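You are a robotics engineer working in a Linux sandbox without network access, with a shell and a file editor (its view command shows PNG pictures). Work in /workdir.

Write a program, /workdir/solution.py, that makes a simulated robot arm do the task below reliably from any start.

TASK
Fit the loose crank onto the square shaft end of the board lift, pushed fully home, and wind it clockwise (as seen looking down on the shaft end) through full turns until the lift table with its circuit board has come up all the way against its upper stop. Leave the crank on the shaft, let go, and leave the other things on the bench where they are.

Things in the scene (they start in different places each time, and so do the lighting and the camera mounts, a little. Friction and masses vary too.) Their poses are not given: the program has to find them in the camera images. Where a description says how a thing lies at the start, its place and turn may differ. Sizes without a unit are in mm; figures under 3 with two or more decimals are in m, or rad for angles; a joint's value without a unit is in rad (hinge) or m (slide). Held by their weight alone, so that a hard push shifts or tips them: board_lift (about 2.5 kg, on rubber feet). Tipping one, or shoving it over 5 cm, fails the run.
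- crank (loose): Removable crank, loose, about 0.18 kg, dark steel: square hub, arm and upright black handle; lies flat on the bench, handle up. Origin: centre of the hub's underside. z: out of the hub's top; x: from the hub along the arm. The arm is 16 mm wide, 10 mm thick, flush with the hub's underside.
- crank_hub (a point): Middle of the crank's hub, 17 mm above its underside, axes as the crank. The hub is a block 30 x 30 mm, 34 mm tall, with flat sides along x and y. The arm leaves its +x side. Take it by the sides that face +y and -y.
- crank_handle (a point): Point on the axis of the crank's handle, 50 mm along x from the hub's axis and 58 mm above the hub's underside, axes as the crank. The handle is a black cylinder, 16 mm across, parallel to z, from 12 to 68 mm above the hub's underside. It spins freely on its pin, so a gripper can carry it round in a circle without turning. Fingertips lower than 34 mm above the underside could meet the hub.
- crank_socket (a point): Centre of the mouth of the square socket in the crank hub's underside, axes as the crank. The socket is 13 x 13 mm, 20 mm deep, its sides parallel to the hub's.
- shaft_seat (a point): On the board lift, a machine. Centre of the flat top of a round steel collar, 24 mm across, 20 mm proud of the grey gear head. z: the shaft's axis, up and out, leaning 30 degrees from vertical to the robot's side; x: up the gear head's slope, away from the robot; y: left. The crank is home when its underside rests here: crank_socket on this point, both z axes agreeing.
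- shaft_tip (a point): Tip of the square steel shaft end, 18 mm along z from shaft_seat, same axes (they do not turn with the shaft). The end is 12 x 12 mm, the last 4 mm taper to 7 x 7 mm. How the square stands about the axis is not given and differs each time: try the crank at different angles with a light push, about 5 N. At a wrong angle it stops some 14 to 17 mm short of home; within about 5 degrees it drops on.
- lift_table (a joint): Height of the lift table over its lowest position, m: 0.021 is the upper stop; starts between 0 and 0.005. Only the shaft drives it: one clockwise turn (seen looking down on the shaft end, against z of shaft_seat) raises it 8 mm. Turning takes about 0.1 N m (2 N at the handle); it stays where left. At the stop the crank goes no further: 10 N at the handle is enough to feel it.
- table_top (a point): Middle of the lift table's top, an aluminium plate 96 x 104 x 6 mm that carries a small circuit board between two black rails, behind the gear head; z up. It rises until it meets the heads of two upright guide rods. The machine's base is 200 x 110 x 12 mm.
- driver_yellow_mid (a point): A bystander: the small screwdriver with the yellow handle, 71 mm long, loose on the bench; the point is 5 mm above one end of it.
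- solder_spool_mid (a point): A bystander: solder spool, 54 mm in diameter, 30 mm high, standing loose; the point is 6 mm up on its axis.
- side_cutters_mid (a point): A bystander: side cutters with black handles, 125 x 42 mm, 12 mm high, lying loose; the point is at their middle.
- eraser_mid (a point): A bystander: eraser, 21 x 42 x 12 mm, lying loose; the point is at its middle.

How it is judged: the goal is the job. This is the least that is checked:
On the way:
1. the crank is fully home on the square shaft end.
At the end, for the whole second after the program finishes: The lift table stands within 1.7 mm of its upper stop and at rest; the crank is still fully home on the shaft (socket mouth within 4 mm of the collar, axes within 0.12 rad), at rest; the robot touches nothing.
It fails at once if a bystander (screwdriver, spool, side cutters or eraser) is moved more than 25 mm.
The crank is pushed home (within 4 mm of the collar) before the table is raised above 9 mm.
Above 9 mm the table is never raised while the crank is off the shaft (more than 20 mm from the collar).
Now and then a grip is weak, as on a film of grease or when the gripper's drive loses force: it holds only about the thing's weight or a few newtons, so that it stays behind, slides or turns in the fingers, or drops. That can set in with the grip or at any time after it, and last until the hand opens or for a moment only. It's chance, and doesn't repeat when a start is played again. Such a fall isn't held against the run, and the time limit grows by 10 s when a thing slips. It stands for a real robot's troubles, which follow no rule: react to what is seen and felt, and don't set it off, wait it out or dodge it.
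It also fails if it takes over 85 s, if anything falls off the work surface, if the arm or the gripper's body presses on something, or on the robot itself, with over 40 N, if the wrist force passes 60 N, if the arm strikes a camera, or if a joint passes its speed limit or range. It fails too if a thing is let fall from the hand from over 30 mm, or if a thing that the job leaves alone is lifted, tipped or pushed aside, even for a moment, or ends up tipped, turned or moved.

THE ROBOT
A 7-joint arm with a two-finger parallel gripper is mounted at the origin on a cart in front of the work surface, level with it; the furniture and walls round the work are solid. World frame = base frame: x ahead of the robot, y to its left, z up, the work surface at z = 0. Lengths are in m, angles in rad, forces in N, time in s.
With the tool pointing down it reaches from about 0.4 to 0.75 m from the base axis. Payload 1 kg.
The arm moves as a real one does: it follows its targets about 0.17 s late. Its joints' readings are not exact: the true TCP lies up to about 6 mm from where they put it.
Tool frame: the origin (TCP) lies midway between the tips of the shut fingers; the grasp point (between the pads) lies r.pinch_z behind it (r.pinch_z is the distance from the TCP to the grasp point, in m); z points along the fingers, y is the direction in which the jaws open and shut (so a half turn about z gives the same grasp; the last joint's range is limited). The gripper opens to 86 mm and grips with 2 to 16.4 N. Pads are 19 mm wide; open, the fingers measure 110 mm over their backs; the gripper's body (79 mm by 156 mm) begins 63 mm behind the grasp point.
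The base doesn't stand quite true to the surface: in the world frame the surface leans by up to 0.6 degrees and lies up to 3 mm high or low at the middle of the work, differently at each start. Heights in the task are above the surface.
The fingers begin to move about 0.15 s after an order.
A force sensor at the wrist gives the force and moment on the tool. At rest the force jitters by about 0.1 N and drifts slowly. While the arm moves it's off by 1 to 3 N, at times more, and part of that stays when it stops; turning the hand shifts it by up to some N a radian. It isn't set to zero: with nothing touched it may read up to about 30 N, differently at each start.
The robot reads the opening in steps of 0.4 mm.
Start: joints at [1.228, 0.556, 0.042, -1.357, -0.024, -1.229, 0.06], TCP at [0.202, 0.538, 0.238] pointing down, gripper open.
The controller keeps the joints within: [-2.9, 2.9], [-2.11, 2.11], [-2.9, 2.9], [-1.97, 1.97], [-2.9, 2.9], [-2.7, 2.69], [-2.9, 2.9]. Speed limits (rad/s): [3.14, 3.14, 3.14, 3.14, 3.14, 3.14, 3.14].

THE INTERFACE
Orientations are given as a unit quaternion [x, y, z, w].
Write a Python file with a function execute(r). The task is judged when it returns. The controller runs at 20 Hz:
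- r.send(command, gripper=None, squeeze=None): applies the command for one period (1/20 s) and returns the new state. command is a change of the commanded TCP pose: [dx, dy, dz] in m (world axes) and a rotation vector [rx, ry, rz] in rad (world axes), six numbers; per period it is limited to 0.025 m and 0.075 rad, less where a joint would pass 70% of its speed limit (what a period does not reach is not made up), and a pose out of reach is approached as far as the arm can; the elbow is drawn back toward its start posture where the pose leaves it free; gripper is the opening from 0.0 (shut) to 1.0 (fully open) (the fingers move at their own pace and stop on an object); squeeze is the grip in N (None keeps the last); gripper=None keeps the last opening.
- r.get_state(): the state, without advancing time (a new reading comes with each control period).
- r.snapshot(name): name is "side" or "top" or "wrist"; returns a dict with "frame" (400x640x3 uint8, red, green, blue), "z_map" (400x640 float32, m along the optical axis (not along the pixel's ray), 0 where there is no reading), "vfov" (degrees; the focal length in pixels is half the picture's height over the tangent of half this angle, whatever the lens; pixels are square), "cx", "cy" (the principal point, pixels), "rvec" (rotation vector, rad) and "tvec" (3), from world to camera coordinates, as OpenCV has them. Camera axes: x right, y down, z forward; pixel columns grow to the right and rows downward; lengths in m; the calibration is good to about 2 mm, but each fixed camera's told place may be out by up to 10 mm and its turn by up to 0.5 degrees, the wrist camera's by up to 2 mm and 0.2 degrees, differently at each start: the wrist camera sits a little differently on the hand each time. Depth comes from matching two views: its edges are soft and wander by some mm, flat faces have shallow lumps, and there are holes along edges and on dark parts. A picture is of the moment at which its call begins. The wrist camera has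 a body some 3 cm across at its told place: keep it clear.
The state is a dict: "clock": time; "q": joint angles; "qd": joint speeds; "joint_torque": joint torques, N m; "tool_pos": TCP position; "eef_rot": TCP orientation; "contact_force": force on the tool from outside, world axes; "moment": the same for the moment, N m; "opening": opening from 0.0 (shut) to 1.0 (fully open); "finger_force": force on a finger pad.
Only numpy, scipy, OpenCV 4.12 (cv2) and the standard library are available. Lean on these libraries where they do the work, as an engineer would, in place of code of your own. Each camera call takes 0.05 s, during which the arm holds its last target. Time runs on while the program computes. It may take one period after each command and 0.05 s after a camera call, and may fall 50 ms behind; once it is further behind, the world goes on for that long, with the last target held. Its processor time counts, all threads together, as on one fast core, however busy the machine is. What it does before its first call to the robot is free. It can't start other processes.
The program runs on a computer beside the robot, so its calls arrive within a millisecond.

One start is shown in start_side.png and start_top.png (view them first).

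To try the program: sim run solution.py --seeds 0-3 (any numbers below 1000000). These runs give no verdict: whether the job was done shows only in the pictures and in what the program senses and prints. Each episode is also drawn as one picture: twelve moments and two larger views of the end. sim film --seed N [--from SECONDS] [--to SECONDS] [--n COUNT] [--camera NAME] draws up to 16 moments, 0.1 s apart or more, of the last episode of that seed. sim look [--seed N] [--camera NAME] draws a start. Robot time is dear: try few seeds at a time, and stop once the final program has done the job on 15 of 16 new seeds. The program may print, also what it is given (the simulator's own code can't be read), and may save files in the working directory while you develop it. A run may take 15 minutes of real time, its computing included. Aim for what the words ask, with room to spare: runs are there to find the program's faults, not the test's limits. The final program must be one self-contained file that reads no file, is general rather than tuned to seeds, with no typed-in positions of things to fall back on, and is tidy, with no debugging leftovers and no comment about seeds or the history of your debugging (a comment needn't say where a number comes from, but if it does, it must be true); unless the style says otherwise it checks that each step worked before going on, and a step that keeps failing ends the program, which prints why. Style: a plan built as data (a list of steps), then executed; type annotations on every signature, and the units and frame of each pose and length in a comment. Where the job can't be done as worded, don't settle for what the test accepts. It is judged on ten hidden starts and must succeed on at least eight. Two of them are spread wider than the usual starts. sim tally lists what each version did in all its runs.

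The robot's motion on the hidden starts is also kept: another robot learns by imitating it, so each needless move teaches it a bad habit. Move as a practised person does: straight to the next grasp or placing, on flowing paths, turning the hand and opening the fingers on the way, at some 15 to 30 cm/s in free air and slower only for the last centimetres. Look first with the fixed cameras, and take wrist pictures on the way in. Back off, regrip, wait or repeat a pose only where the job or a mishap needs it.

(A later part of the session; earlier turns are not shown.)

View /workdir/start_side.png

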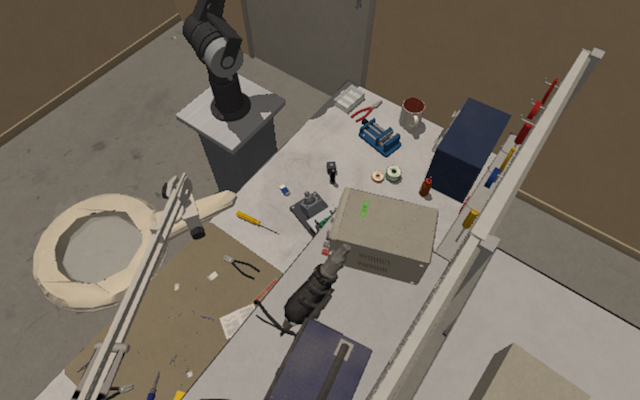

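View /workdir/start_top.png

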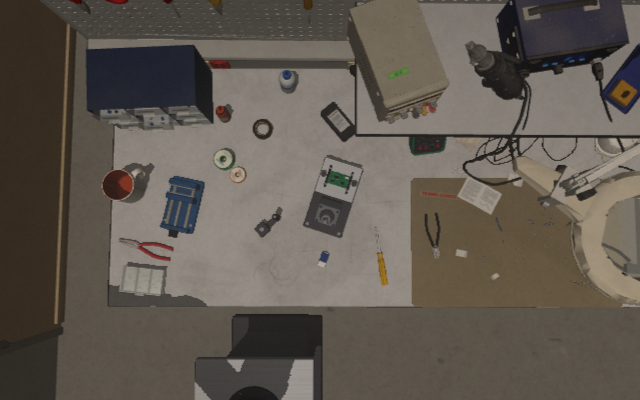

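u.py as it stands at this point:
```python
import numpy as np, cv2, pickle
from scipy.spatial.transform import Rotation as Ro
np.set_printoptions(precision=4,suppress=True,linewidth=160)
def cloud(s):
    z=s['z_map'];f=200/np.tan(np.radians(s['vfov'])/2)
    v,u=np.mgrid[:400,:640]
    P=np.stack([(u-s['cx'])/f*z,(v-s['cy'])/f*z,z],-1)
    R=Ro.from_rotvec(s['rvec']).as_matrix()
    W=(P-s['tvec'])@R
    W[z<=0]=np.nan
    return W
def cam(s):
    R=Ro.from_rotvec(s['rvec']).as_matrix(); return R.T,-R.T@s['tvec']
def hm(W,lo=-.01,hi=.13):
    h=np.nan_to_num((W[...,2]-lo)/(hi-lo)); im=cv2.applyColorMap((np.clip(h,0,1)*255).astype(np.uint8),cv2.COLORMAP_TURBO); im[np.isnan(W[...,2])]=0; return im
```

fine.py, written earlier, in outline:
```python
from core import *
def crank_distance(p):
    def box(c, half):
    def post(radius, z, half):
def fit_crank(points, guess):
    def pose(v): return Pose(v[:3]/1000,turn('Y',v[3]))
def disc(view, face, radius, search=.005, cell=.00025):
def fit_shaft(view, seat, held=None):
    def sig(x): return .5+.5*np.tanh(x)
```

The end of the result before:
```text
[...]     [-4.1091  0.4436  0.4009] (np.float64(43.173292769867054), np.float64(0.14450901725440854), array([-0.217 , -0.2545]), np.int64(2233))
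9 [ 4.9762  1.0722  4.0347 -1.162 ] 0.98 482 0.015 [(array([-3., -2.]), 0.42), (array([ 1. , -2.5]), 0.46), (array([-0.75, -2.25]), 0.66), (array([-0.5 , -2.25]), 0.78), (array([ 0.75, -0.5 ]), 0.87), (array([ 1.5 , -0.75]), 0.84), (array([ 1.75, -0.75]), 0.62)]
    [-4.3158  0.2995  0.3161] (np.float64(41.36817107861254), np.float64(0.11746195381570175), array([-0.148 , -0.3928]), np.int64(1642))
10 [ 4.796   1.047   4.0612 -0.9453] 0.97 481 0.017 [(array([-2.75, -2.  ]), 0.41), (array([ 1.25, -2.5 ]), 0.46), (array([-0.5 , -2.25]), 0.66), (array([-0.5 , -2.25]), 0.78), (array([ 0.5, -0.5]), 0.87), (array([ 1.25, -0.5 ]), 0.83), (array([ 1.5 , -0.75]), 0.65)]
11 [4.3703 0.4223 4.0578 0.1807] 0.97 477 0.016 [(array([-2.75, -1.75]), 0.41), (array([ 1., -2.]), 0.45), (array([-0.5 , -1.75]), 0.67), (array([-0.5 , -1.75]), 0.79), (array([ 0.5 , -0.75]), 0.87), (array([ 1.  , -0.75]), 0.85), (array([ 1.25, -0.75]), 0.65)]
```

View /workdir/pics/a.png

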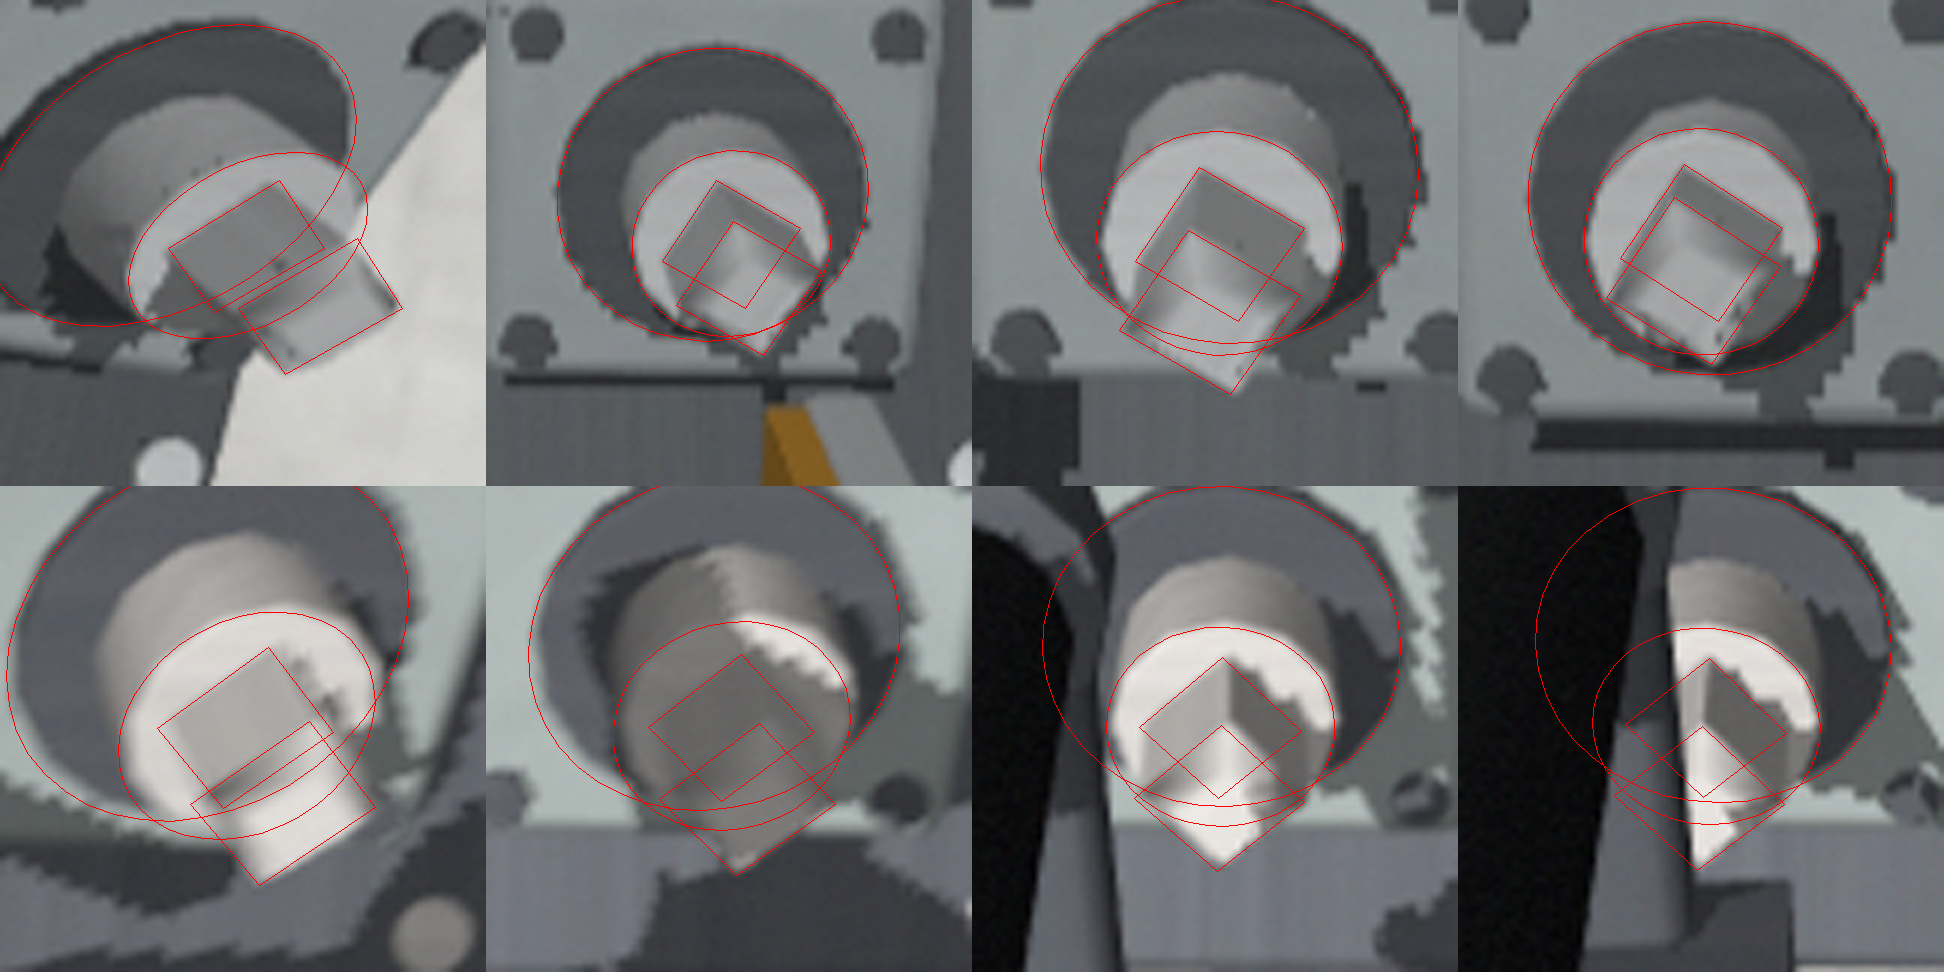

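```bash
cd /workdir; cat > t3.py <<'E'
from u import *; from fine import *
log,pics=pickle.load(open('data/r3851084813.pkl','rb'))
G=Pose(np.array([0,0,.025]),turn('YX',15,180))*Pose(np.array([0,0,.0115]))
tp=lambda p:Pose(p['state']['tool_pos'],Rotation.from_quat(p['state']['eef_rot']))
h=tp(pics[3])*G.inv();print(h.p,h.R.as_euler('ZYX',True))
ims=[]
for i in (2,3,8):
    if i==8:h=tp(pics[8])*G.inv()
    P=h.local(View(pics[i]).cloud());P=P[(abs(P[:,1])<.03)&(abs(P[:,0]-.02)<.06)&(P[:,2]<.085)&(P[:,2]>-.01)]
    im=np.zeros((1000,640,3),np.uint8);o=np.argsort(-abs(P[:,1]));P=P[o]
    col=cv2.applyColorMap((np.clip(abs(P[:,1])/.03,0,1)*200+40).astype(np.uint8)[:,None],cv2.COLORMAP_TURBO)[:,0]
    im[(450-P[:,2]*5000).astype(int),(200+P[:,0]*5000).astype(int)]=col
    o=np.argsort(P[:,2]);P=P[o];col=cv2.applyColorMap((np.clip(P[:,2]/.08,0,1)*200+40).astype(np.uint8)[:,None],cv2.COLORMAP_TURBO)[:,0]
    im[(750-P[:,1]*5000).astype(int),(200+P[:,0]*5000).astype(int)]=col
    for a,b in(((-15,0),(15,34)),((15,0),(58,10)),((42,12),(58,68))): cv2.rectangle(im,(200+5*a[0],450-5*a[1]),(200+5*b[0],450-5*b[1]),(255,255,255))
    cv2.rectangle(im,(125,675),(275,825),(255,255,255));cv2.circle(im,(450,750),40,(255,255,255))
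    ims.append(im)
cv2.imwrite('pics/a.png',np.hstack(ims))
E
python3 t3.py
```

View /workdir/pics/a.png

```text
[0.4562 0.0336 0.0005] [-16.1594   0.2816  -0.1127]
```

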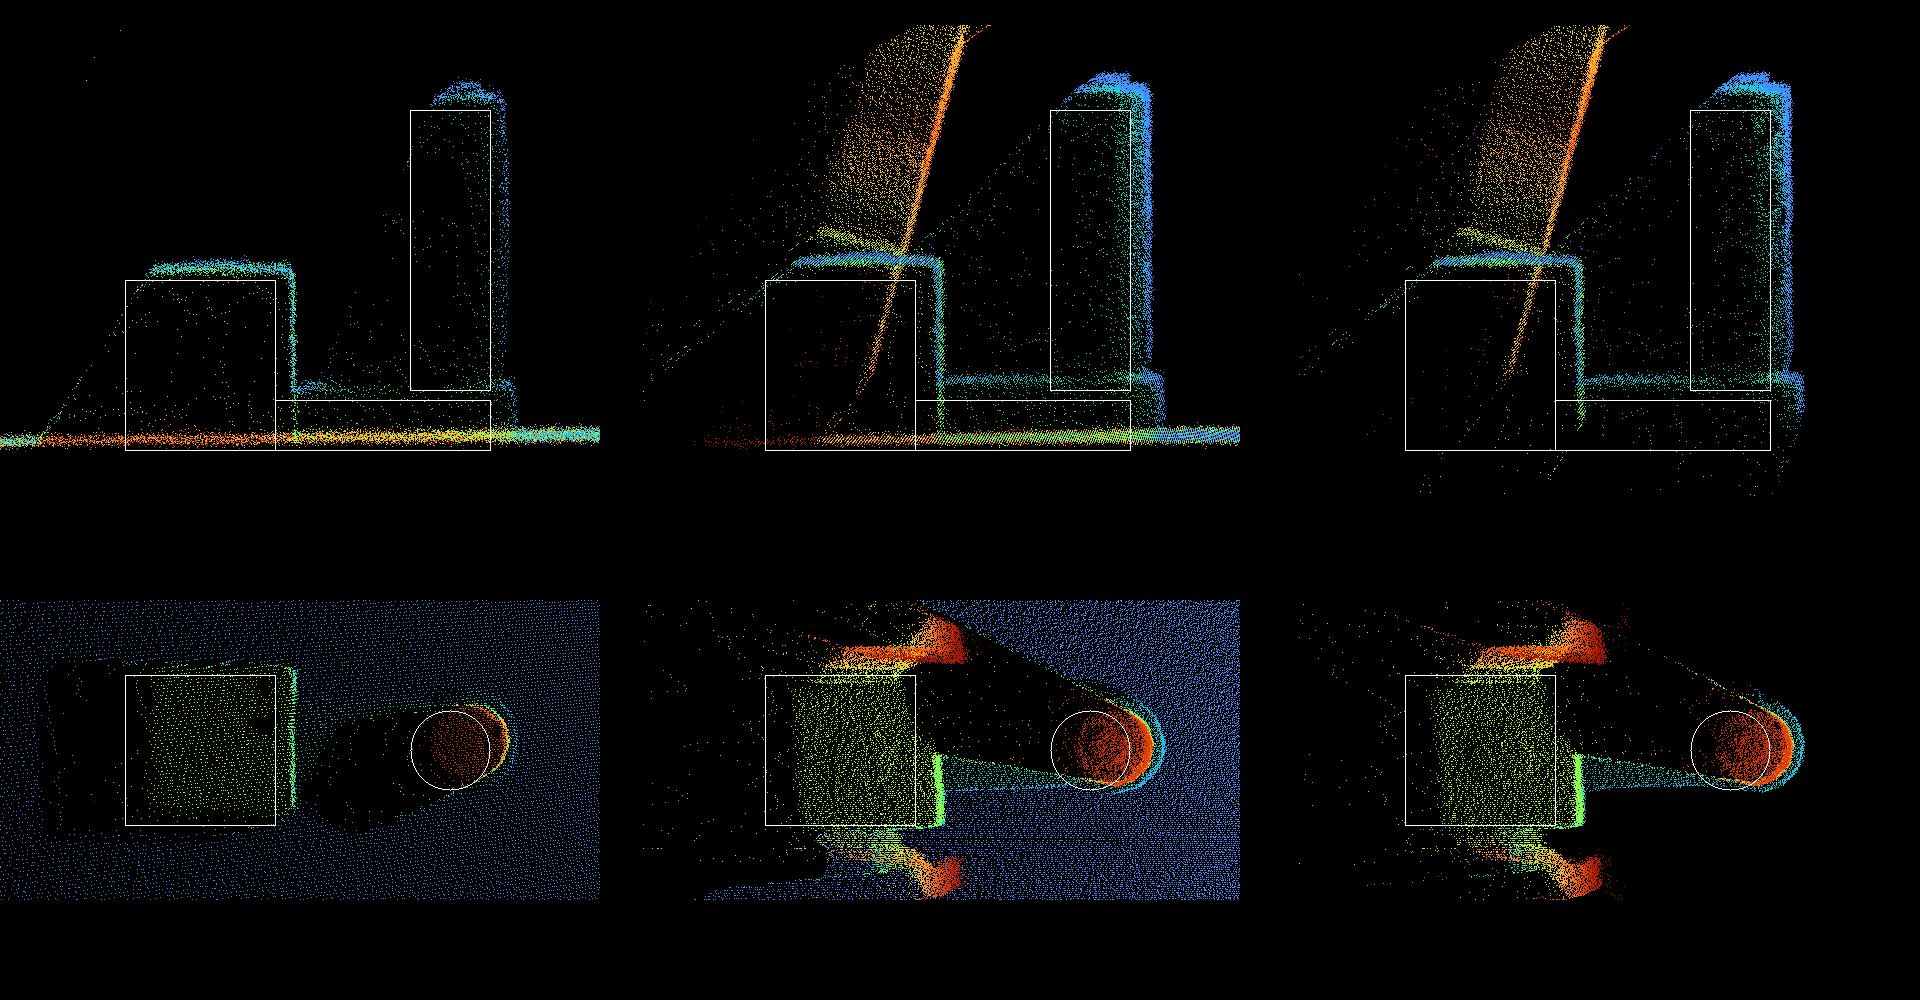

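```bash
cd /workdir; cat > t4.py <<'E'
from u import *; from fine import *
log,pics=pickle.load(open('data/ex1.pkl','rb'))
for i in range(4,10):
    v=View(pics[i]);o=fit_shaft(v,Pose(np.array([.575,-.225,.08]),turn('ZY',-.7,-30)))
    lift=o[0]*Pose(np.array([-.065,0,.075]),turn('Y',-30)).inv();P=lift.local(v.cloud())
    hd=P[(abs(P[:,0]-.045)<.015)&(abs(abs(P[:,1])-.043)<.015)&(P[:,2]>.074)]
    t=P[(abs(abs(P[:,0]-.045)-.038)<.006)&(abs(P[:,1])<.045)&(P[:,2]>.045)]
    b=P[(abs(P[:,0]+.06)<.03)&(abs(abs(P[:,1])-.045)<.005)&(P[:,2]<.02)]
    be=P[(abs(P[:,0])<.09)&(abs(abs(P[:,1])-.08)<.01)&(P[:,2]<.02)]
    print(i,np.median(hd[hd[:,1]>0],0)*1e3,np.median(hd[hd[:,1]<0],0)*1e3,[round(np.median(x[:,2])*1e3,2) for x in (t[t[:,0]<.045],t[t[:,0]>.045],b,be)])
for i in range(6):
    d=pickle.load(open(f'data/g{i}.pkl','rb'));W=View(d['top']).cloud()
    m=HeightMap(W,np.array([.28,-.5]),np.array([.85,.4]),.004);lift,_=m.find(lift_relief,.125,np.radians(np.arange(-60,61,10)));P=lift.local(W)
    t=P[(abs(abs(P[:,0]-.045)-.036)<.006)&(abs(P[:,1])<.043)&(P[:,2]>.045)];be=P[(abs(P[:,0]-.04)<.06)&(abs(abs(P[:,1])-.085)<.015)&(P[:,2]<.01)]
    print(np.median(t[:,2])*1e3,np.median(be[:,2])*1e3)
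W=cloud(d['top']);S=W[(abs(W[...,2]-.31)<.012)&(W[...,0]<.8)&(W[...,1]>-.45)];print(np.percentile(S,[1,99],axis=0))
E
python3 t4.py 2>&1 | grep -v Warn
```

```text
4 [45.0406 42.4615 81.7944] [ 45.3697 -40.8361  81.7127] [np.float64(57.68), np.float64(57.96), np.float64(14.97), np.float64(2.67)]
5 [45.0126 41.5684 81.7546] [ 44.7338 -40.9736  81.5443] [np.float64(57.63), np.float64(57.88), np.float64(14.93), np.float64(2.66)]
6 [44.4774 41.1939 81.8137] [ 45.0836 -41.3103  81.5594] [np.float64(57.69), np.float64(57.85), np.float64(14.94), np.float64(2.68)]
7 [44.3528 41.5833 81.5519] [ 44.2265 -41.4001  81.3123] [np.float64(57.54), np.float64(57.69), np.float64(14.83), np.float64(2.49)]
8 [45.9771 41.4141 82.8577] [ 46.5578 -41.5334  82.3111] [np.float64(58.33), np.float64(57.21), np.float64(15.46), np.float64(3.31)]
9 [41.203  40.9835 80.6235] [ 43.6036 -40.7232  80.87  ] [np.float64(57.21), np.float64(57.16), np.float64(14.7), np.float64(2.2)]
54.4734412612026 -1.0191858158252622
51.46221505872913 -0.6716762834240511
54.77767437334076 -0.9460163575587951
53.569291851821404 0.225927381805208
54.7603518696919 -0.9243756050410662
52.517523464657266 -0.9420711566087703
[[ 0.6987 -0.4482  0.2981]
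 [ 0.7942 -0.2632  0.3206]]
```

```bash
cd /workdir; cat > solution.py <<'E'
"""Fit the loose crank onto the board lift's shaft and wind the table up to its stop.

Units are m, rad, N and s unless a name or comment says otherwise. Frames:
  world  the robot's base: x ahead, y left, z up
  tool   the TCP: z along the fingers, y across the jaws, the wrist camera on the +x side
  crank  the socket's mouth: z out of the hub's top, x along the arm
  lift   the middle of the machine's footprint: z up, x from the gear head to the table
  seat   the middle of the collar's top: z out along the shaft, x up the gear head's slope
"""
from __future__ import annotations

from dataclasses import dataclass, field
from typing import Any, Callable

import cv2
import numpy as np
from scipy import ndimage
from scipy.optimize import least_squares
from scipy.spatial.transform import Rotation

Array = np.ndarray
Relief = Callable[[Array, Array], tuple[Array, Array]]
deg = np.radians

DT = 0.05  # s, control period
UP = np.array([0.0, 0.0, 1.0])
JAW_SPAN = 0.086  # m, fully open
SQUEEZE = 16.4  # N
COMPLIANCE = 1 / 6000  # m/N, of the arm pressing on something rigid
WORK_AREA = np.array([[0.28, -0.50], [0.85, 0.40]])  # m, world xy corners of the area searched

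HUB_WIDTH = 0.030  # m
HUB_TOP = 0.034  # m, crank z
HUB_GRIP_HEIGHT = 0.024  # m, crank z of the grasp point
HUB_GRIP_LEAN = deg(15)  # the hand leans outward so that the elbow stays in range at the shaft
HANDLE_WIDTH = 0.016  # m
HANDLE_RADIUS = 0.050  # m, crank x of the handle's axis
HANDLE_GRIP_HEIGHT = 0.056  # m, crank z of the grasp point

SEAT_IN_LIFT = np.array([-0.065, 0.0, 0.0725])  # m, lift frame
SHAFT_LEAN = deg(30)
SHAFT_LENGTH = 0.018  # m, seat z of the tip
TABLE_AT_STOP = 0.060  # m, the table's top over the base plate's top when fully raised
RISE_PER_RAD = 0.008 / (2 * np.pi)  # m of table per rad of crank


class Setback(Exception):
    """A step did not work; `resume` names the step to go on from (None: the same step)."""

    def __init__(self, reason: str, resume: str | None = None) -> None:
        super().__init__(reason)
        self.resume = resume


# ---------------------------------------------------------------- geometry

@dataclass(frozen=True)
class Pose:
    """A frame in its parent frame: origin `p` (m) and orientation `R`."""

    p: Array
    R: Rotation = field(default_factory=Rotation.identity)

    def __mul__(self, child: Pose) -> Pose:
        return Pose(self.p + self.R.apply(child.p), self.R * child.R)

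    def inv(self) -> Pose:
        return Pose(-self.R.inv().apply(self.p), self.R.inv())

    def offset(self, x: float = 0.0, y: float = 0.0, z: float = 0.0) -> Pose:
        """This frame shifted along its own axes (m)."""
        return self.moved(self.R.apply([x, y, z]))

    def moved(self, shift: Array) -> Pose:
        """This frame shifted along the parent's axes (m)."""
        return Pose(self.p + shift, self.R)

    def turned(self, axis: str, angle: float) -> Pose:
        """This frame turned about one of its own axes (rad)."""
        return Pose(self.p, self.R * Rotation.from_euler(axis, angle))

    def local(self, points: Array) -> Array:
        """Points of the parent frame, expressed in this frame (m)."""
        return (points - self.p) @ self.R.as_matrix()

    @property
    def z(self) -> Array:
        return self.R.apply(UP)

    @property
    def heading(self) -> float:
        """Angle of this frame's x axis about the parent's z axis (rad)."""
        matrix = self.R.as_matrix()
        return float(np.arctan2(matrix[1, 0], matrix[0, 0]))

    @property
    def bearing(self) -> float:
        """Angle of this frame's origin about the parent's z axis (rad)."""
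        return float(np.arctan2(self.p[1], self.p[0]))


def wrap(angle: float, period: float = 2 * np.pi) -> float:
    """The equivalent angle nearest zero (rad)."""
    return (angle + period / 2) % period - period / 2


def tool_pose(grasp: Pose, lean: float, pinch_z: float) -> Pose:
    """The TCP pose that grips at `grasp` from its +z side, the wrist leaning (rad) toward its +x."""
    return grasp.turned("y", lean).turned("x", np.pi).offset(z=pinch_z)


# ---------------------------------------------------------------- vision

class View:
    """One camera picture with its calibration."""

    def __init__(self, shot: dict[str, Any]) -> None:
        self.depth = shot["z_map"]  # m, along the optical axis
        self.grey = cv2.cvtColor(shot["frame"], cv2.COLOR_RGB2GRAY)
        self.focal = self.depth.shape[0] / 2 / np.tan(deg(shot["vfov"]) / 2)  # pixels
        self.centre = np.array([shot["cx"], shot["cy"]])  # pixels
        self.camera = Pose(np.array(shot["tvec"]), Rotation.from_rotvec(shot["rvec"])).inv()  # world

    def pixel(self, points: Array) -> Array:
        """Column and row of world points (m)."""
        seen = self.camera.local(points)
        return self.centre + self.focal * seen[..., :2] / seen[..., 2:]

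    def cloud(self, around: Array | None = None, radius: float = 0.0, stride: int = 1) -> Array:
        """World points (m) of the whole picture, or of the part that shows a ball (world, m)."""
        size = np.array(self.depth.shape[::-1])
        lo, hi = np.zeros(2, int), size
        if around is not None:
            half = 1.2 * self.focal * radius / max(self.camera.local(around)[2], radius)
            lo, hi = (np.clip(self.pixel(around) + s * half, 0, size).astype(int) for s in (-1, 1))
        v, u = np.mgrid[lo[1]:hi[1]:stride, lo[0]:hi[0]:stride].reshape(2, -1)
        z = self.depth[v, u]
        seen = np.c_[(np.c_[u, v] - self.centre) / self.focal * z[:, None], z][z > 0]
        return self.camera.p + seen @ self.camera.R.as_matrix().T


def lift_relief(x: Array, y: Array) -> tuple[Array, Array]:
    """The lift's height over the bench at lift x, y (m), and where that height is known."""
    h = np.where((abs(x) < 0.100) & (abs(y) < 0.055), 0.012, 0.0)
    h = np.where((abs(x - 0.045) < 0.048) & (abs(y) < 0.052), 0.056, h)
    gear_head = np.minimum(0.055 + 0.577 * (x + 0.055), 0.067 - 1.2 * (x + 0.034))
    h = np.where((x > -0.078) & (x < -0.015) & (abs(y) < 0.029), gear_head, h)
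    h = np.where(np.hypot(x + 0.068, y) < 0.011, 0.080, h)
    return h, (abs(x) < 0.108) & (abs(y) < 0.063)


def crank_relief(x: Array, y: Array) -> tuple[Array, Array]:
    """The upright crank's height over the bench at crank x, y (m), and where that height is known."""
    h = np.where((x > 0) & (x < 0.058) & (abs(y) < 0.008), 0.010, 0.0)
    h = np.where((abs(x) < 0.015) & (abs(y) < 0.015), HUB_TOP, h)
    h = np.where(np.hypot(x - HANDLE_RADIUS, y) < 0.008, 0.060, h)
    return h, (x > -0.024) & (x < 0.068) & (abs(y) < 0.024)


class HeightMap:
    """Heights over the bench (m) on a world xy grid, in which shapes can be looked for."""

    CELL = 0.004  # m

    def __init__(self, points: Array, area: Array) -> None:
        self.corner = area[0]
        points = points[((points[:, :2] > area[0]) & (points[:, :2] < area[1])).all(1)]
        basis = np.c_[points[:, :2], np.ones(len(points))]
        self.plane = np.array([0.0, 0.0, np.median(points[abs(points[:, 2]) < 0.025, 2])])
        for tolerance in (0.012, 0.007, 0.004):
            near = abs(basis @ self.plane - points[:, 2]) < tolerance
            self.plane = np.linalg.lstsq(basis[near][::5], points[near, 2][::5], rcond=None)[0]
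        h = points[:, 2] - basis @ self.plane
        low = (h > -0.015) & (h < 0.12)
        shape = np.ceil((area[1] - area[0]) / self.CELL).astype(int) + 1
        index = np.ravel_multi_index(np.rint((points[low, :2] - area[0]) / self.CELL).astype(int).T, shape)
        count = np.bincount(index, minlength=shape.prod()).reshape(shape)
        mean = np.bincount(index, h[low], shape.prod()).reshape(shape) / np.maximum(count, 1)
        gap, nearest = ndimage.distance_transform_edt(count == 0, return_indices=True)
        self.h = np.where(gap < 1.5, mean[tuple(nearest)], 0.0).astype(np.float32)

    def find(self, relief: Relief, reach: float, yaws: Array) -> tuple[Pose, float]:
        """World pose of a relief of radius `reach` (m) and its misfit (0 exact, 1 bare bench)."""
        n = int(reach / self.CELL)
        i, j = np.mgrid[-n:n + 1, -n:n + 1]

        def template(yaw: float) -> tuple[Array, Array]:
            c, s = self.CELL * np.cos(yaw), self.CELL * np.sin(yaw)
            h, known = relief(c * i + s * j, c * j - s * i)
            return cv2.GaussianBlur(h.astype(np.float32), (0, 0), 0.8), known

        def best_place(yaw: float) -> tuple[float, int, int, float]:
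            h, known = template(yaw)
            cost = (cv2.filter2D(self.h ** 2, -1, known.astype(np.float32))
                    - 2 * cv2.filter2D(self.h, -1, h * known)) / (h[known] ** 2).sum()
            return cost.min(), *np.unravel_index(cost.argmin(), cost.shape), yaw

        model, known = template(0.0)
        x, y, model = i[known], j[known], model[known] / np.linalg.norm(model[known])
        smooth = cv2.GaussianBlur(self.h, (0, 0), 0.7).astype(float) / np.linalg.norm(template(0.0)[0][known])

        def misfit(v: Array) -> Array:
            c, s = np.cos(v[2]), np.sin(v[2])
            return ndimage.map_coordinates(smooth, [v[0] + c * x - s * y, v[1] + s * x + c * y], order=1) - model

        fit = least_squares(misfit, min(map(best_place, yaws))[1:], x_scale=[1, 1, 0.1], max_nfev=15)
        xy = self.corner + fit.x[:2] * self.CELL
        return Pose(np.r_[xy, self.plane @ np.r_[xy, 1]]).turned("z", fit.x[2]), 2 * fit.cost


def crank_distance(points: Array) -> Array:
    """Signed distance (m) from points in the crank frame to the crank's surface."""
    x, y, z = points.T
    parts = ([abs(x) - 0.015, abs(y) - 0.015, abs(z - 0.017) - 0.017],
             [abs(x - 0.025) - 0.025, abs(y) - 0.008, abs(z - 0.005) - 0.005],
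             [np.hypot(x - HANDLE_RADIUS, y) - 0.008, abs(z - 0.034) - 0.034])
    return np.min([np.linalg.norm(np.maximum(q, 0), axis=0) + np.minimum(np.max(q, 0), 0) for q in parts], 0)


def fit_crank(points: Array, guess: Pose, axes: str) -> Pose | None:
    """World pose of the crank that fits world points: `guess` shifted, and turned about `axes`."""
    if len(points) < 60:
        return None
    points = points[::len(points) // 500 + 1]
    basis = np.eye(3)[["xyz".index(axis) for axis in axes]]

    def pose(v: Array) -> Pose:  # v: mm and degrees, in the guessed crank frame
        return guess * Pose(v[:3] / 1000, Rotation.from_rotvec(deg(v[3:]) @ basis))

    fit = least_squares(lambda v: 1000 * crank_distance(pose(v).local(points)), np.zeros(3 + len(axes)),
                        loss="cauchy", max_nfev=20, ftol=1e-3)
    return pose(fit.x) if np.mean(abs(fit.fun) < 2) > 0.7 else None


def centre_on_mark(view: View, crank: Pose) -> Pose:
    """The crank's world pose, centred on the bright 12 mm disc on its hub if that can be seen."""
    cell, radius, search = 0.0002, 0.006, 0.004  # m
    grid = np.mgrid[-55:56, -55:56] * cell
    face = np.stack([*grid, np.full_like(grid[0], HUB_TOP + 0.0004)], -1)
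    pixels = view.pixel(crank.inv().local(face)).astype(np.float32)
    patch = cv2.remap(view.grey, pixels[..., 0], pixels[..., 1], cv2.INTER_LINEAR)
    slope = np.array(np.gradient(cv2.GaussianBlur(np.log(patch + 5.0), (0, 0), 2)))
    slope /= np.hypot(*slope) + 0.025
    rho = np.hypot(*grid) + 1e-9
    rim = np.exp(-((rho - radius) / 0.0004) ** 2)
    score = -sum(cv2.filter2D(s, -1, rim * g / rho) for s, g in zip(slope, grid)) / rim.sum() * (rho < search)
    best = np.unravel_index(score.argmax(), score.shape)
    return crank.offset(grid[0][best], grid[1][best]) if score[best] > 0.5 else crank


def find_standing_crank(view: View, guess: Pose) -> Pose | None:
    """World pose of the crank standing on the bench within about 25 mm of `guess`."""
    points = view.cloud(guess.offset(0.02, 0, 0.03).p, 0.07, 2)
    local = guess.local(points)
    bench = abs(local[:, 2]) < 0.018
    if bench.sum() < 100:
        return None
    level = np.median(local[bench, 2])
    top = (np.hypot(local[:, 0], local[:, 1]) < 0.042) & (abs(local[:, 2] - level - HUB_TOP) < 0.002)
    if top.sum() < 40:
        return None
    guess = guess.offset(*np.median(local[top, :2], 0), level)
    local = guess.local(points)
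    return fit_crank(points[(local[:, 2] > 0.004) & (crank_distance(local) < 0.010)], guess, "z")


def find_held_crank(view: View, guess: Pose) -> Pose | None:
    """World pose of the crank between the jaws, from points in the slab that the jaws enclose."""
    middle = guess.offset(0.02, 0, 0.03)
    points = view.cloud(middle.p, 0.06, 4)
    local = middle.local(points)
    mine = (abs(local[:, 1]) < 0.012) & (np.linalg.norm(local, axis=1) < 0.06) & (local[:, 2] > -0.036)
    crank = fit_crank(points[mine], guess, "y")
    return crank and centre_on_mark(view, crank)


def find_shaft(view: View, guess: Pose, held: Pose) -> tuple[Pose, float] | None:
    """World pose of the seat and the square's angle about seat z (rad), past the `held` crank.

    The gear head's face gives the height; the outlines of collar and square give the rest.
    """
    points = view.cloud(guess.p, 0.045)
    points = points[abs(guess.local(points)[:, 2]) < 0.04]
    points = points[crank_distance(held.local(points)) > 0.008]
    local = guess.local(points)
    rho = np.hypot(local[:, 0], local[:, 1])
    face = (rho < 0.035) & (abs(local[:, 2] + 0.020) < 0.015)
    if face.sum() < 300:
        return None
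    level = np.median(local[face, 2])
    tip = (rho < 0.025) & (abs(local[:, 2] - level - 0.035) < 0.007)
    if tip.sum() < 60:
        return None
    centre = np.median(local[tip, :2], 0)
    out = local[:, :2] - centre
    face = (np.hypot(*out.T) > 0.023) & (abs(out) < 0.026).all(1) & (abs(local[:, 2] - level) < 0.004)
    if face.sum() < 60:
        return None
    seat = guess.offset(*centre, np.median(local[face, 2]) + 0.020)

    # From here on in mm, seat frame: the ray of each pixel passes through foot + slope * z.
    local, eye = 1000 * seat.local(points), 1000 * seat.local(view.camera.p)
    slope = (local[:, :2] - eye[:2]) / (local[:, 2:] - eye[2])
    foot = eye[:2] - slope * eye[2]
    near = (local[:, 2] < 22) & (np.minimum(np.hypot(*(foot + 12 * slope).T), np.hypot(*(foot - 5 * slope).T)) < 15)
    near = np.flatnonzero(near)[::near.sum() // 1500 + 1]
    height, slope, foot = local[near, 2], slope[near].T, foot[near].T
    seen = np.tanh(np.r_[height - 4, height + 10] / 1.5)
    square_z, square_half = np.array([[2, 6, 10, 14, 18], [6, 6, 6, 6, 3.5]])[..., None]
    collar_z = np.array([-12, -6, 0])[:, None]

    def misfit(v: Array) -> Array:  # v: x, y, the square's angle, and how far the outlines are swollen
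        turn = np.array([[np.cos(v[2]), np.sin(v[2])], [-np.sin(v[2]), np.cos(v[2])]])
        (x, y), (dx, dy) = turn @ (foot - v[:2, None]), turn @ slope
        square = (np.maximum(abs(x + dx * square_z), abs(y + dy * square_z)) - square_half).min(0)
        collar = np.hypot(x + dx * collar_z, y + dy * collar_z).min(0) - 12
        return np.tanh((v[3] - np.r_[square, np.minimum(collar, square)]) / 0.6) - seen

    start = min((np.array([0, 0, angle, 0]) for angle in deg(np.arange(0, 90, 15))),
                key=lambda v: (misfit(v) ** 2).sum())
    fit = least_squares(misfit, start, x_scale=[1, 1, 0.15, 1], max_nfev=12, ftol=1e-3)
    if np.sqrt(np.mean(fit.fun ** 2)) > 0.4:
        return None
    return seat.offset(*fit.x[:2] / 1000), float(fit.x[2])


def find_mounted_crank(view: View, seat: Pose, tool: Pose) -> Pose | None:
    """World pose of the crank on or near the shaft, seen past the open hand at `tool`."""
    points = view.cloud(seat.offset(z=0.03).p, 0.07, 3)
    hand = tool.local(points)
    points = points[(abs(hand[:, 0]) > 0.016) | (hand[:, 2] > 0.004) | (abs(hand[:, 1]) < 0.018)]
    local = seat.local(points)
    rho = np.hypot(local[:, 0], local[:, 1])
    handle = (abs(rho - HANDLE_RADIUS) < 0.015) & (abs(local[:, 2] - 0.066) < 0.018)
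    if handle.sum() < 12:
        return None
    x, y = np.median(local[handle, :2], 0)
    guess = seat.turned("z", np.arctan2(y, x))
    return fit_crank(points[(local[:, 2] > 0.003) & (crank_distance(guess.local(points)) < 0.016)], guess, "xyz")


def table_travel_left(view: View, seat: Pose) -> float | None:
    """How far the table stands below its stop (m), from its height over the base plate."""
    lift = seat * Pose(SEAT_IN_LIFT).turned("y", -SHAFT_LEAN).inv()
    x, y, z = lift.local(view.cloud(stride=2)).T
    table = (abs(x - 0.007) < 0.006) & (abs(y) < 0.047) & (abs(z - 0.062) < 0.016)
    base = (abs(x + 0.035) < 0.030) & (abs(abs(y) - 0.045) < 0.006) & (abs(z - 0.012) < 0.006)
    if min(table.sum(), base.sum()) < 40:
        return None
    return float(TABLE_AT_STOP - np.median(z[table]) + np.median(z[base]))


# ---------------------------------------------------------------- motion

@dataclass
class Stroke:
    """One smooth displacement of the TCP; strokes that overlap in time add up to a rounded path."""

    shift: Array  # m, world axes
    twist: Array  # rad, rotation vector in world axes
    start: float  # s
    duration: float  # s

    def share(self, time: float) -> float:
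        """The part of the stroke done at `time`: steady speed between two eased ramps."""
        ramp = min(0.5, self.duration / 2)
        cruise = self.duration - ramp

        def travel(t: float) -> float:
            t = max(t, 0.0)
            return t - ramp / 2 if t > ramp else (t - ramp / np.pi * np.sin(np.pi * t / ramp)) / 2

        return (travel(time - self.start) - travel(time - self.start - cruise)) / cruise


class Arm:
    """The robot, commanded by world poses of the TCP."""

    def __init__(self, robot: Any) -> None:
        self.robot = robot
        self.state = robot.get_state()
        self.targets = [self.pose] * 5  # one per period, the newest last
        self.jaws = JAW_SPAN  # m, the opening ordered
        self.bias = np.array(self.state["contact_force"])  # N, world axes
        self.halt()

    @property
    def pose(self) -> Pose:
        return Pose(np.array(self.state["tool_pos"]), Rotation.from_quat(self.state["eef_rot"]))

    @property
    def target(self) -> Pose:
        return self.targets[-1]

    @property
    def pending(self) -> Array:
        """The motion ordered that the arm's lag has yet to let through (m, world axes)."""
        return self.target.p - (0.8 * self.targets[-4].p + 0.2 * self.targets[-5].p)

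    @property
    def force(self) -> Array:
        """Force on the tool since the last tare (N, world axes)."""
        return self.state["contact_force"] - self.bias

    @property
    def gap(self) -> float:
        """Measured opening of the jaws (m)."""
        return self.state["opening"] * JAW_SPAN

    @property
    def time_left(self) -> float:
        """Time until the last stroke ends (s)."""
        return max((s.start + s.duration for s in self.strokes), default=0.0) - self.time

    def tare(self) -> None:
        self.bias = np.array(self.state["contact_force"])

    def look(self, camera: str = "wrist") -> View:
        view = View(self.robot.snapshot(camera))
        self.targets = self.targets[1:] + [self.target]
        return view

    def command(self, target: Pose, trim: bool) -> None:
        """Order `target` for one period; with `trim` (free air only) also work off the tracking error."""
        step = np.r_[target.p - self.target.p, (target.R * self.target.R.inv()).as_rotvec()]
        if trim:
            for weight, due in ((0.8, self.targets[-4]), (0.2, self.targets[-5])):
                step += 0.07 * weight * np.r_[due.p - self.pose.p, (due.R * self.pose.R.inv()).as_rotvec()]
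        self.state = self.robot.send(step, gripper=self.jaws / JAW_SPAN, squeeze=SQUEEZE)
        self.targets = self.targets[1:] + [target]

    def halt(self) -> None:
        """Forget all strokes; the next one starts from the present target."""
        self.origin = self.goal = self.target
        self.strokes: list[Stroke] = []
        self.time = 0.0

    def step(self, target: Pose, trim: bool = False) -> None:
        """Order `target` for one period in place of any strokes."""
        self.command(target, trim)
        self.halt()

    def add(self, goal: Pose, speed: float = 0.25, overlap: float = 0.0, least: float = 0.4) -> None:
        """Queue a stroke to `goal` at `speed` (m/s), begun `overlap` s early and lasting at least `least` s."""
        shift, twist = goal.p - self.goal.p, (goal.R * self.goal.R.inv()).as_rotvec()
        if abs(wrap(goal.heading - goal.bearing) - wrap(self.goal.heading - self.goal.bearing)) > np.pi:
            if twist[2] * wrap(goal.heading - goal.bearing) < 0:  # the short way passes the last joint's limit
                twist *= 1 - 2 * np.pi / np.linalg.norm(twist)
        cruise = max(np.linalg.norm(shift) / speed, np.linalg.norm(twist) / 1.1)
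        duration = max(cruise + min(cruise, 0.5), least)
        self.strokes.append(Stroke(shift, twist, self.time + max(self.time_left - overlap, 0.0), duration))
        self.goal = goal

    def amend(self, goal: Pose, least: float = 0.5) -> None:
        """Bend the motion under way so that it ends at `goal`."""
        self.add(goal, overlap=np.inf, least=least)

    def run(self, leave: float = 0.0, until: Callable[[], bool] = lambda: False) -> None:
        """Follow the strokes until `leave` s of them are left or `until` holds."""
        while self.time_left > leave + 1e-6 and not until():
            self.time += DT
            pose = self.origin
            for stroke in self.strokes:
                share = stroke.share(self.time)
                pose = Pose(pose.p + share * stroke.shift, Rotation.from_rotvec(share * stroke.twist) * pose.R)
            self.command(pose, trim=True)
            if np.linalg.norm(self.force) > 25:
                self.step(self.targets[0])
                raise Setback("the hand ran into something")

    def set_jaws(self, opening: float) -> None:
        """Move the jaws toward `opening` (m), the arm at rest, until they arrive or stop on something."""
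        self.jaws = opening
        for period in range(20):
            before = self.gap
            self.step(self.target)
            if abs(self.gap - opening) < 0.004 or (period > 3 and abs(self.gap - before) < 0.0006):
                break


# ---------------------------------------------------------------- the job

@dataclass
class Job:
    """What is known so far."""

    arm: Arm
    pinch_z: float  # m, from the TCP back to the grasp point
    seat: Pose | None = None  # world
    crank: Pose | None = None  # world, where it was last seen standing free
    grip: Pose | None = None  # the TCP in the crank frame, while the hub is held
    spin: float = 0.0  # rad, the crank's x axis about seat z
    turn_left: float | None = None  # rad, from `spin` to the stop as judged by eye

    @property
    def held(self) -> Pose:
        """World pose of the crank in the hand."""
        return self.arm.pose * self.grip.inv()

    def placing(self, height: float, aside: float = 0.0) -> Pose:
        """World TCP pose with the socket `height` over the seat and `aside` to the camera's left (m)."""
        side = np.sign(np.cos(self.grip.heading))
        return self.seat.turned("z", self.spin).offset(y=side * aside, z=height) * self.grip

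    def outward(self) -> float:
        """Angle about seat z (rad) at which the hand's lean takes the wrist away from the robot's base."""
        return float(np.clip(wrap(self.seat.bearing - self.seat.heading), -deg(20), deg(20)))


def survey(job: Job) -> None:
    """Find the lift and the crank in the top camera's depth picture."""
    heights = HeightMap(job.arm.look("top").cloud(), WORK_AREA)
    lift, misfit = heights.find(lift_relief, 0.125, deg(np.arange(-70, 71, 10)))
    if misfit > 0.15:
        raise Setback("the lift is not to be seen")
    job.seat = lift * Pose(SEAT_IN_LIFT).turned("y", -SHAFT_LEAN)
    job.crank, misfit = heights.find(crank_relief, 0.075, deg(np.arange(-180, 180, 15)))
    print('survey',lift.p,np.degrees(lift.heading),job.crank.p,np.degrees(job.crank.heading),misfit) #DBG
    if misfit > 0.5:
        raise Setback("the crank is not to be seen")


def take_hub(job: Job) -> None:
    """Reach for the hub, correcting by the wrist camera on the way, and close on its sides."""
    arm = job.arm
    flip = np.pi * (abs(wrap(job.crank.heading - job.crank.bearing)) > deg(105))
    job.grip = tool_pose(Pose(HUB_GRIP_HEIGHT * UP).turned("z", flip), HUB_GRIP_LEAN, job.pinch_z)
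    grasp = job.crank * job.grip
    arm.jaws = 0.056
    arm.add(grasp.offset(z=-0.11), speed=0.28)
    arm.add(grasp, speed=0.15, overlap=0.6)
    seen = None
    for leave in (1.0, 0.7):
        arm.run(leave)
        seen = find_standing_crank(arm.look(), job.crank)
        if seen:
            break
    if not seen:
        arm.halt()
        raise Setback("the crank is not where it was expected", "find the crank again")
    print('crank seen',seen.p-job.crank.p,np.degrees(seen.heading-job.crank.heading)) #DBG
    job.seat = job.seat.moved(seen.p - job.crank.p)  # the top camera's error is common to both
    job.crank = seen
    arm.amend(seen * job.grip)
    arm.run()
    arm.set_jaws(0.0)
    if abs(arm.gap - HUB_WIDTH) > 0.004:
        raise Setback("the jaws missed the hub", "find the crank again")


def check_hub(job: Job, view: View | None = None) -> bool:
    """Raise unless the hub is still held well enough; with a picture, measure the grip anew."""
    if job.arm.gap < HUB_WIDTH - 0.005:
        raise Setback("the crank left the fingers", "find the crank again")
    if view:
        tool = job.arm.pose
        crank = find_held_crank(view, job.held)
        if not crank:
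            raise Setback("the crank turned in the fingers", "set the crank down")
        d=job.held.inv()*crank; print('grip',job.arm.state['clock'],d.p*1e3,d.R.as_rotvec(True)) #DBG
        job.grip = crank.inv() * tool
        pinch = job.grip.offset(z=-job.pinch_z).p - HUB_GRIP_HEIGHT * UP  # m, crank frame
        if np.linalg.norm(pinch) > 0.009 or abs(np.arccos(-job.grip.z[2]) - HUB_GRIP_LEAN) > deg(8):
            raise Setback("the crank slid in the fingers", "set the crank down")
    return False


def carry(job: Job) -> None:
    """Bring the crank up beside the shaft's tip, measuring shaft and grip and turning it to the square."""
    arm = job.arm
    height, aside = 0.046, 0.022  # m, seat frame: the camera sees the shaft past the crank from here
    preferred = job.outward() - job.grip.heading
    job.spin = preferred
    goal = job.placing(height, aside)
    arm.add(arm.goal.moved(max(goal.p[2] - arm.goal.p[2], 0.0) * UP), speed=0.2)
    arm.add(goal, speed=0.2, overlap=0.55)
    arm.run(until=lambda: check_hub(job) or np.linalg.norm(arm.pose.p - goal.p) < 0.085)
    for _ in range(5):
        view = arm.look()
        check_hub(job, view)
        found = find_shaft(view, job.seat, job.held)
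        close = np.linalg.norm(arm.pose.p - goal.p) < 0.03 and (arm.pose.R.inv() * goal.R).magnitude() < deg(15)
        if found:
            print('shaft',arm.state['clock'],job.seat.local(found[0].p)*1e3,np.degrees(found[1])%90,close,job.seat.local(job.held.p)*1e3) #DBG
            job.seat, square = found
            change = wrap(square - job.spin, np.pi / 2)
            job.spin += change / 2 if close and abs(change) < deg(6) else change
            goal = job.placing(height, aside)
            arm.amend(goal)
            if close and abs(change) < deg(15):
                return
        else: print('no shaft',arm.state['clock']) #DBG
        arm.run(min(0.15, arm.time_left - 0.1), until=lambda: check_hub(job))
    raise Setback("the shaft is not to be seen")


def push_home(job: Job) -> None:
    """Lower the socket over the square with a light push, twisting if it catches, until it is home."""
    arm, seat = job.arm, job.seat
    arm.add(job.placing(0.030), speed=0.1, overlap=0.3, least=0.6)
    arm.add(job.placing(SHAFT_LENGTH + 0.001), speed=0.03, overlap=0.3)
    arm.run(0.1, until=lambda: check_hub(job))
    arm.tare()
    place = seat.local((arm.target * job.grip.inv()).p)  # m, seat frame: where the socket is ordered
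    push, caught, touched = 5.0, 0.0, False  # N; s spent stuck
    print('push',arm.state['clock']) #DBG
    for _ in range(round(14 / DT)):
        check_hub(job)
        height = seat.local(job.held.p)[2]
        force, pending = seat.R.inv().apply([arm.force, arm.pending])
        print('  P',arm.state['clock'],(place*1e3).round(1),(seat.local(job.held.p)*1e3).round(1),force.round(1)) #DBG
        touched |= np.linalg.norm(force) > 2
        if height < 0.003 and force[2] > 0.8 * push or height < -0.003:
            break
        stuck = force[2] > 0.7 * push and height > 0.003
        caught += DT * stuck
        if stuck and caught > 0.5 and height > SHAFT_LENGTH - 0.0003:
            raise Setback("the socket missed the shaft's tip", "carry it to the shaft")
        if stuck and caught > 0.3:  # sweep to and fro, ever wider
            phase = 2.5 * np.sqrt(caught - 0.3) * np.pi / 2
            job.spin += DT * deg(22) * np.sign(np.cos(phase))
        if force[2] > 0.5 * push:
            place[2] += 0.4 * ((force[2] - push - 2) * COMPLIANCE - pending[2])
        elif place[2] > 0.0125 or place[2] < 0.0015:
            place[2] -= 0.007 * DT
        else:
            place[2] -= min(0.025, 0.007 + 6 * (place[2] - 0.0015)) * DT
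        yielded = force[:2] - np.clip(force[:2], -1.0, 1.0)
        place[:2] += 0.3 * (yielded * COMPLIANCE - pending[:2] * (yielded != 0))
        arm.step(seat.offset(*place).turned("z", job.spin) * job.grip, trim=not touched)
    else:
        raise Setback("the crank would not go onto the square", "carry it to the shaft")
    arm.step(arm.target.moved(seat.z * (seat.local(job.held.p)[2] - place[2])))


def see_crank_home(job: Job) -> None:
    """With the hand open, check that the crank sits on the collar; note its angle and the turn left."""
    view = job.arm.look()
    crank = find_mounted_crank(view, job.seat, job.arm.pose)
    if not crank:
        raise Setback("the crank is not on the shaft", "find the crank again")
    on_seat = job.seat.inv() * crank
    travel = table_travel_left(view, job.seat)
    print('mounted',job.arm.state['clock'],on_seat.p*1e3,np.degrees(np.arccos(on_seat.z[2])),np.degrees(wrap(on_seat.heading-job.spin)),travel) #DBG
    job.crank = crank
    if on_seat.p[2] > 0.003:
        raise Setback("the crank is not fully home", "press it home")
    spin = job.spin + wrap(on_seat.heading - job.spin)
    if travel is not None:
        job.turn_left = travel / RISE_PER_RAD
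    elif job.turn_left is not None:
        job.turn_left += spin - job.spin
    job.spin = spin


def handle_pose(job: Job, facing: float) -> Pose:
    """World TCP pose on the handle, the hand facing `facing` (rad about seat z).

    The hand stands upright for a near lift, where the elbow's range is short, and leans back
    with the shaft for a far one.
    """
    nearest = np.linalg.norm(job.seat.offset(x=-HANDLE_RADIUS, z=HANDLE_GRIP_HEIGHT).p[:2])  # m from the base
    lean = SHAFT_LEAN - np.clip((nearest - 0.47) / 0.31, -0.1, deg(20))
    grasp = job.seat.turned("z", job.spin).offset(x=HANDLE_RADIUS, z=HANDLE_GRIP_HEIGHT)
    return tool_pose(grasp.turned("z", facing - job.spin), lean, job.pinch_z)


def take_handle(job: Job) -> None:
    """Let go of the hub, slide the open hand out to the handle and close on it."""
    arm = job.arm
    facing = (job.seat.inv() * arm.pose).heading
    arm.set_jaws(0.05)
    arm.tare()
    arm.add(arm.goal.moved(0.032 * job.seat.z), speed=0.12)
    arm.add(handle_pose(job, facing), speed=0.12, overlap=0.4)
    arm.run(0.25)
    see_crank_home(job)
    arm.amend(handle_pose(job, facing), least=0.3)
    arm.run()
    close_on_handle(arm)


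def close_on_handle(arm: Arm) -> None:
    arm.set_jaws(0.0)
    if abs(arm.gap - HANDLE_WIDTH) > 0.004:
        raise Setback("the jaws missed the handle", "take the handle again")


def wind(job: Job) -> None:
    """Carry the handle round clockwise, slowing just before the stop, until the stop is felt."""
    arm, seat = job.arm, job.seat
    fast, slow, braking = 3.2, 0.35, 5.0  # rad/s, rad/s, rad/s^2
    margin = deg(20)  # how far the stop may be from where it was judged to be
    if job.turn_left is None:
        job.turn_left = 0.016 / RISE_PER_RAD  # the least that any start needs
    first = (seat.inv() * arm.target).heading
    rate, turned = 0.0, 0.0
    print('wind',arm.state['clock'],np.degrees(job.turn_left)) #DBG
    while job.turn_left > -1.5 * np.pi:
        if arm.gap < HANDLE_WIDTH - 0.006:
            raise Setback("the handle slipped out", "take the handle again")
        here = seat.local(arm.pose.offset(z=-job.pinch_z).p)  # m, seat frame
        ahead = np.array([here[1], -here[0], 0.0]) / np.hypot(here[0], here[1])
        force = seat.R.inv().apply(arm.force)
        print('  W',arm.state['clock'],round(np.degrees(job.turn_left)),round(rate,2),round(np.hypot(*here[:2])*1e3,1),round(here[2]*1e3,1),np.array([-force@ahead,force@np.cross(UP,ahead),force[2]]).round(1),round(arm.gap*1e3,1),arm.state['q'][3].round(2)) #DBG
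        if -force @ ahead > (9.0 if job.turn_left < 2 * margin else 15.0):
            back = wrap(np.arctan2(here[1], here[0]) - job.spin)
            job.spin += back
            job.turn_left += back
            print('stop',arm.state['clock'],np.degrees(job.turn_left)) #DBG
            arm.step(handle_pose(job, (seat.inv() * arm.target).heading))
            return
        rate = min(rate + braking * DT, fast, np.sqrt(slow ** 2 + 2 * braking * max(job.turn_left - margin, 0.0)))
        job.spin -= rate * DT
        job.turn_left -= rate * DT
        turned += rate * DT
        blend = np.sin(min(turned / 2.5, 1.0) * np.pi / 2) ** 2
        arm.step(handle_pose(job, first + blend * (job.outward() - first)))
    raise Setback("the stop was not felt", "take the handle again")


def let_go(job: Job) -> None:
    """Open, draw the hand clear and check that the table is up and the crank home."""
    arm = job.arm
    arm.set_jaws(0.05)
    arm.add(arm.goal.moved(0.06 * job.seat.z), speed=0.18)
    arm.run()
    see_crank_home(job)
    if job.turn_left * RISE_PER_RAD > 0.001:
        raise Setback("the table is short of its stop", "take the handle again")


@dataclass(frozen=True)
class Step:
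    name: str
    action: Callable[[Job], None]
    then: str | None  # the step that follows when this one worked


PLAN = [
    Step("survey the bench", survey, "take the hub"),
    Step("take the hub", take_hub, "carry it to the shaft"),
    Step("carry it to the shaft", carry, "push it home"),
    Step("push it home", push_home, "take the handle"),
    Step("take the handle", take_handle, "wind to the stop"),
    Step("wind to the stop", wind, "let go"),
    Step("let go", let_go, None),
]
MAX_SETBACKS = 3  # of any one step


def execute(r: Any) -> None:
    job = Job(Arm(r), r.pinch_z)
    steps = {step.name: step for step in PLAN}
    setbacks = dict.fromkeys(steps, 0)
    step = PLAN[0]
    while step:
        try:
            step.action(job)
            step = steps.get(step.then)
        except Setback as setback:
            print(f"{job.arm.state['clock']:.1f} s, {step.name}: {setback}")
            setbacks[step.name] += 1
            if setbacks[step.name] > MAX_SETBACKS:
                print(f"giving up: '{step.name}' keeps failing")
                return
            job.arm.halt()
            step = steps[setback.resume or step.name]
    print("done: the table is at its stop and the crank is home")
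E
mv solution.py dev.py
cat > go.sh <<'E'
#!/bin/bash
# go.sh seeds [extra]
cat dev.py rec.py $2 > run_dev.py; sim run run_dev.py --seeds $1 > out.txt 2>&1; grep -v -E "^ +(P|W) " out.txt
E
chmod +x go.sh; sed -i '1a import numpy as _n; _n.set_printoptions(precision=3,suppress=True,linewidth=200)' rec.py
cat > t5.py <<'E'
from u import *; from dev import *; import time
log,pics=pickle.load(open('data/r3851084813.pkl','rb'))
m=HeightMap(View(pics[0]).cloud(),WORK_AREA);c,e=m.find(crank_relief,.075,deg(np.arange(-180,180,15)));print(c.p,e,m.find(lift_relief,.125,deg(np.arange(-70,71,10))))
for i in (1,2):
    t=time.time();s=find_standing_crank(View(pics[i]),c);print(s and (s.p,np.degrees(s.heading)),time.time()-t)
seat=Pose(np.array([0.52864252,-0.21494508,0.07563777]),Rotation.from_euler('ZY',[-16.3,-30],True))
G=tool_pose(Pose(.025*UP),deg(15),.0115)
for i in range(4,12):
    p=pics[i];v=View(p);T=Pose(p['state']['tool_pos'],Rotation.from_quat(p['state']['eef_rot']));h=T*G.inv()
    t=time.time();h2=find_held_crank(v,h);t1=time.time();o=find_shaft(v,seat,h2);print(h.local(h2.p)*1e3,o and (seat.local(o[0].p)*1e3,np.degrees(o[1])),t1-t,time.time()-t1,table_travel_left(v,seat))
E
OMP_NUM_THREADS=1 OPENBLAS_NUM_THREADS=1 python3 t5.py
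```

```text
[0.465  0.0423 0.007 ] 0.1528150171496587 (Pose(p=array([ 0.5979, -0.2249,  0.005 ]), R=Rotation.from_matrix(array([[ 0.9596,  0.2815,  0.    ],
                            [-0.2815,  0.9596, -0.    ],
                            [-0.    ,  0.    ,  1.    ]]))), np.float64(0.01497147843803799))
(array([0.4609, 0.035 , 0.0033]), np.float64(-17.08747843261572)) 0.011445283889770508
(array([0.4601, 0.0339, 0.0029]), np.float64(-15.983357029631351)) 0.008966445922851562
[ 4.5751 -1.3111  3.9967] None 0.012138605117797852 0.0003337860107421875 None
[ 4.8053 -1.3483  3.9241] (array([-3.8772, -0.0363,  0.8128]), np.float64(38.56941461212057)) 0.01275944709777832 0.017247438430786133 None
[ 5.0098 -1.2218  4.0469] (array([-3.8312,  0.3683,  0.6543]), np.float64(44.281697109199136)) 0.011723995208740234 0.014913082122802734 None
[ 4.7665 -1.1853  3.9741] (array([-4.1194,  0.3681,  0.5904]), np.float64(43.55724516886036)) 0.011810302734375 0.012424230575561523 0.01674009478314745
[ 4.8726 -1.3586  4.025 ] (array([-4.178 ,  0.4766,  0.4009]), np.float64(43.19716541675162)) 0.011362552642822266 0.014210700988769531 0.016740587451384688
[ 4.7906 -1.3015  3.9522] (array([-4.3265,  0.379 ,  0.3161]), np.float64(41.88878765977774)) 0.011842966079711914 0.015342473983764648 0.016694360431301614
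[ 4.8362 -1.1785  4.0378] (array([-4.4553,  0.4191,  0.3111]), np.float64(41.27973141132597)) 0.011349201202392578 0.014408349990844727 0.01685449124520224
[ 4.1274 -1.4025  3.9726] None 0.010832548141479492 0.003762483596801758 0.016742299783017268
```

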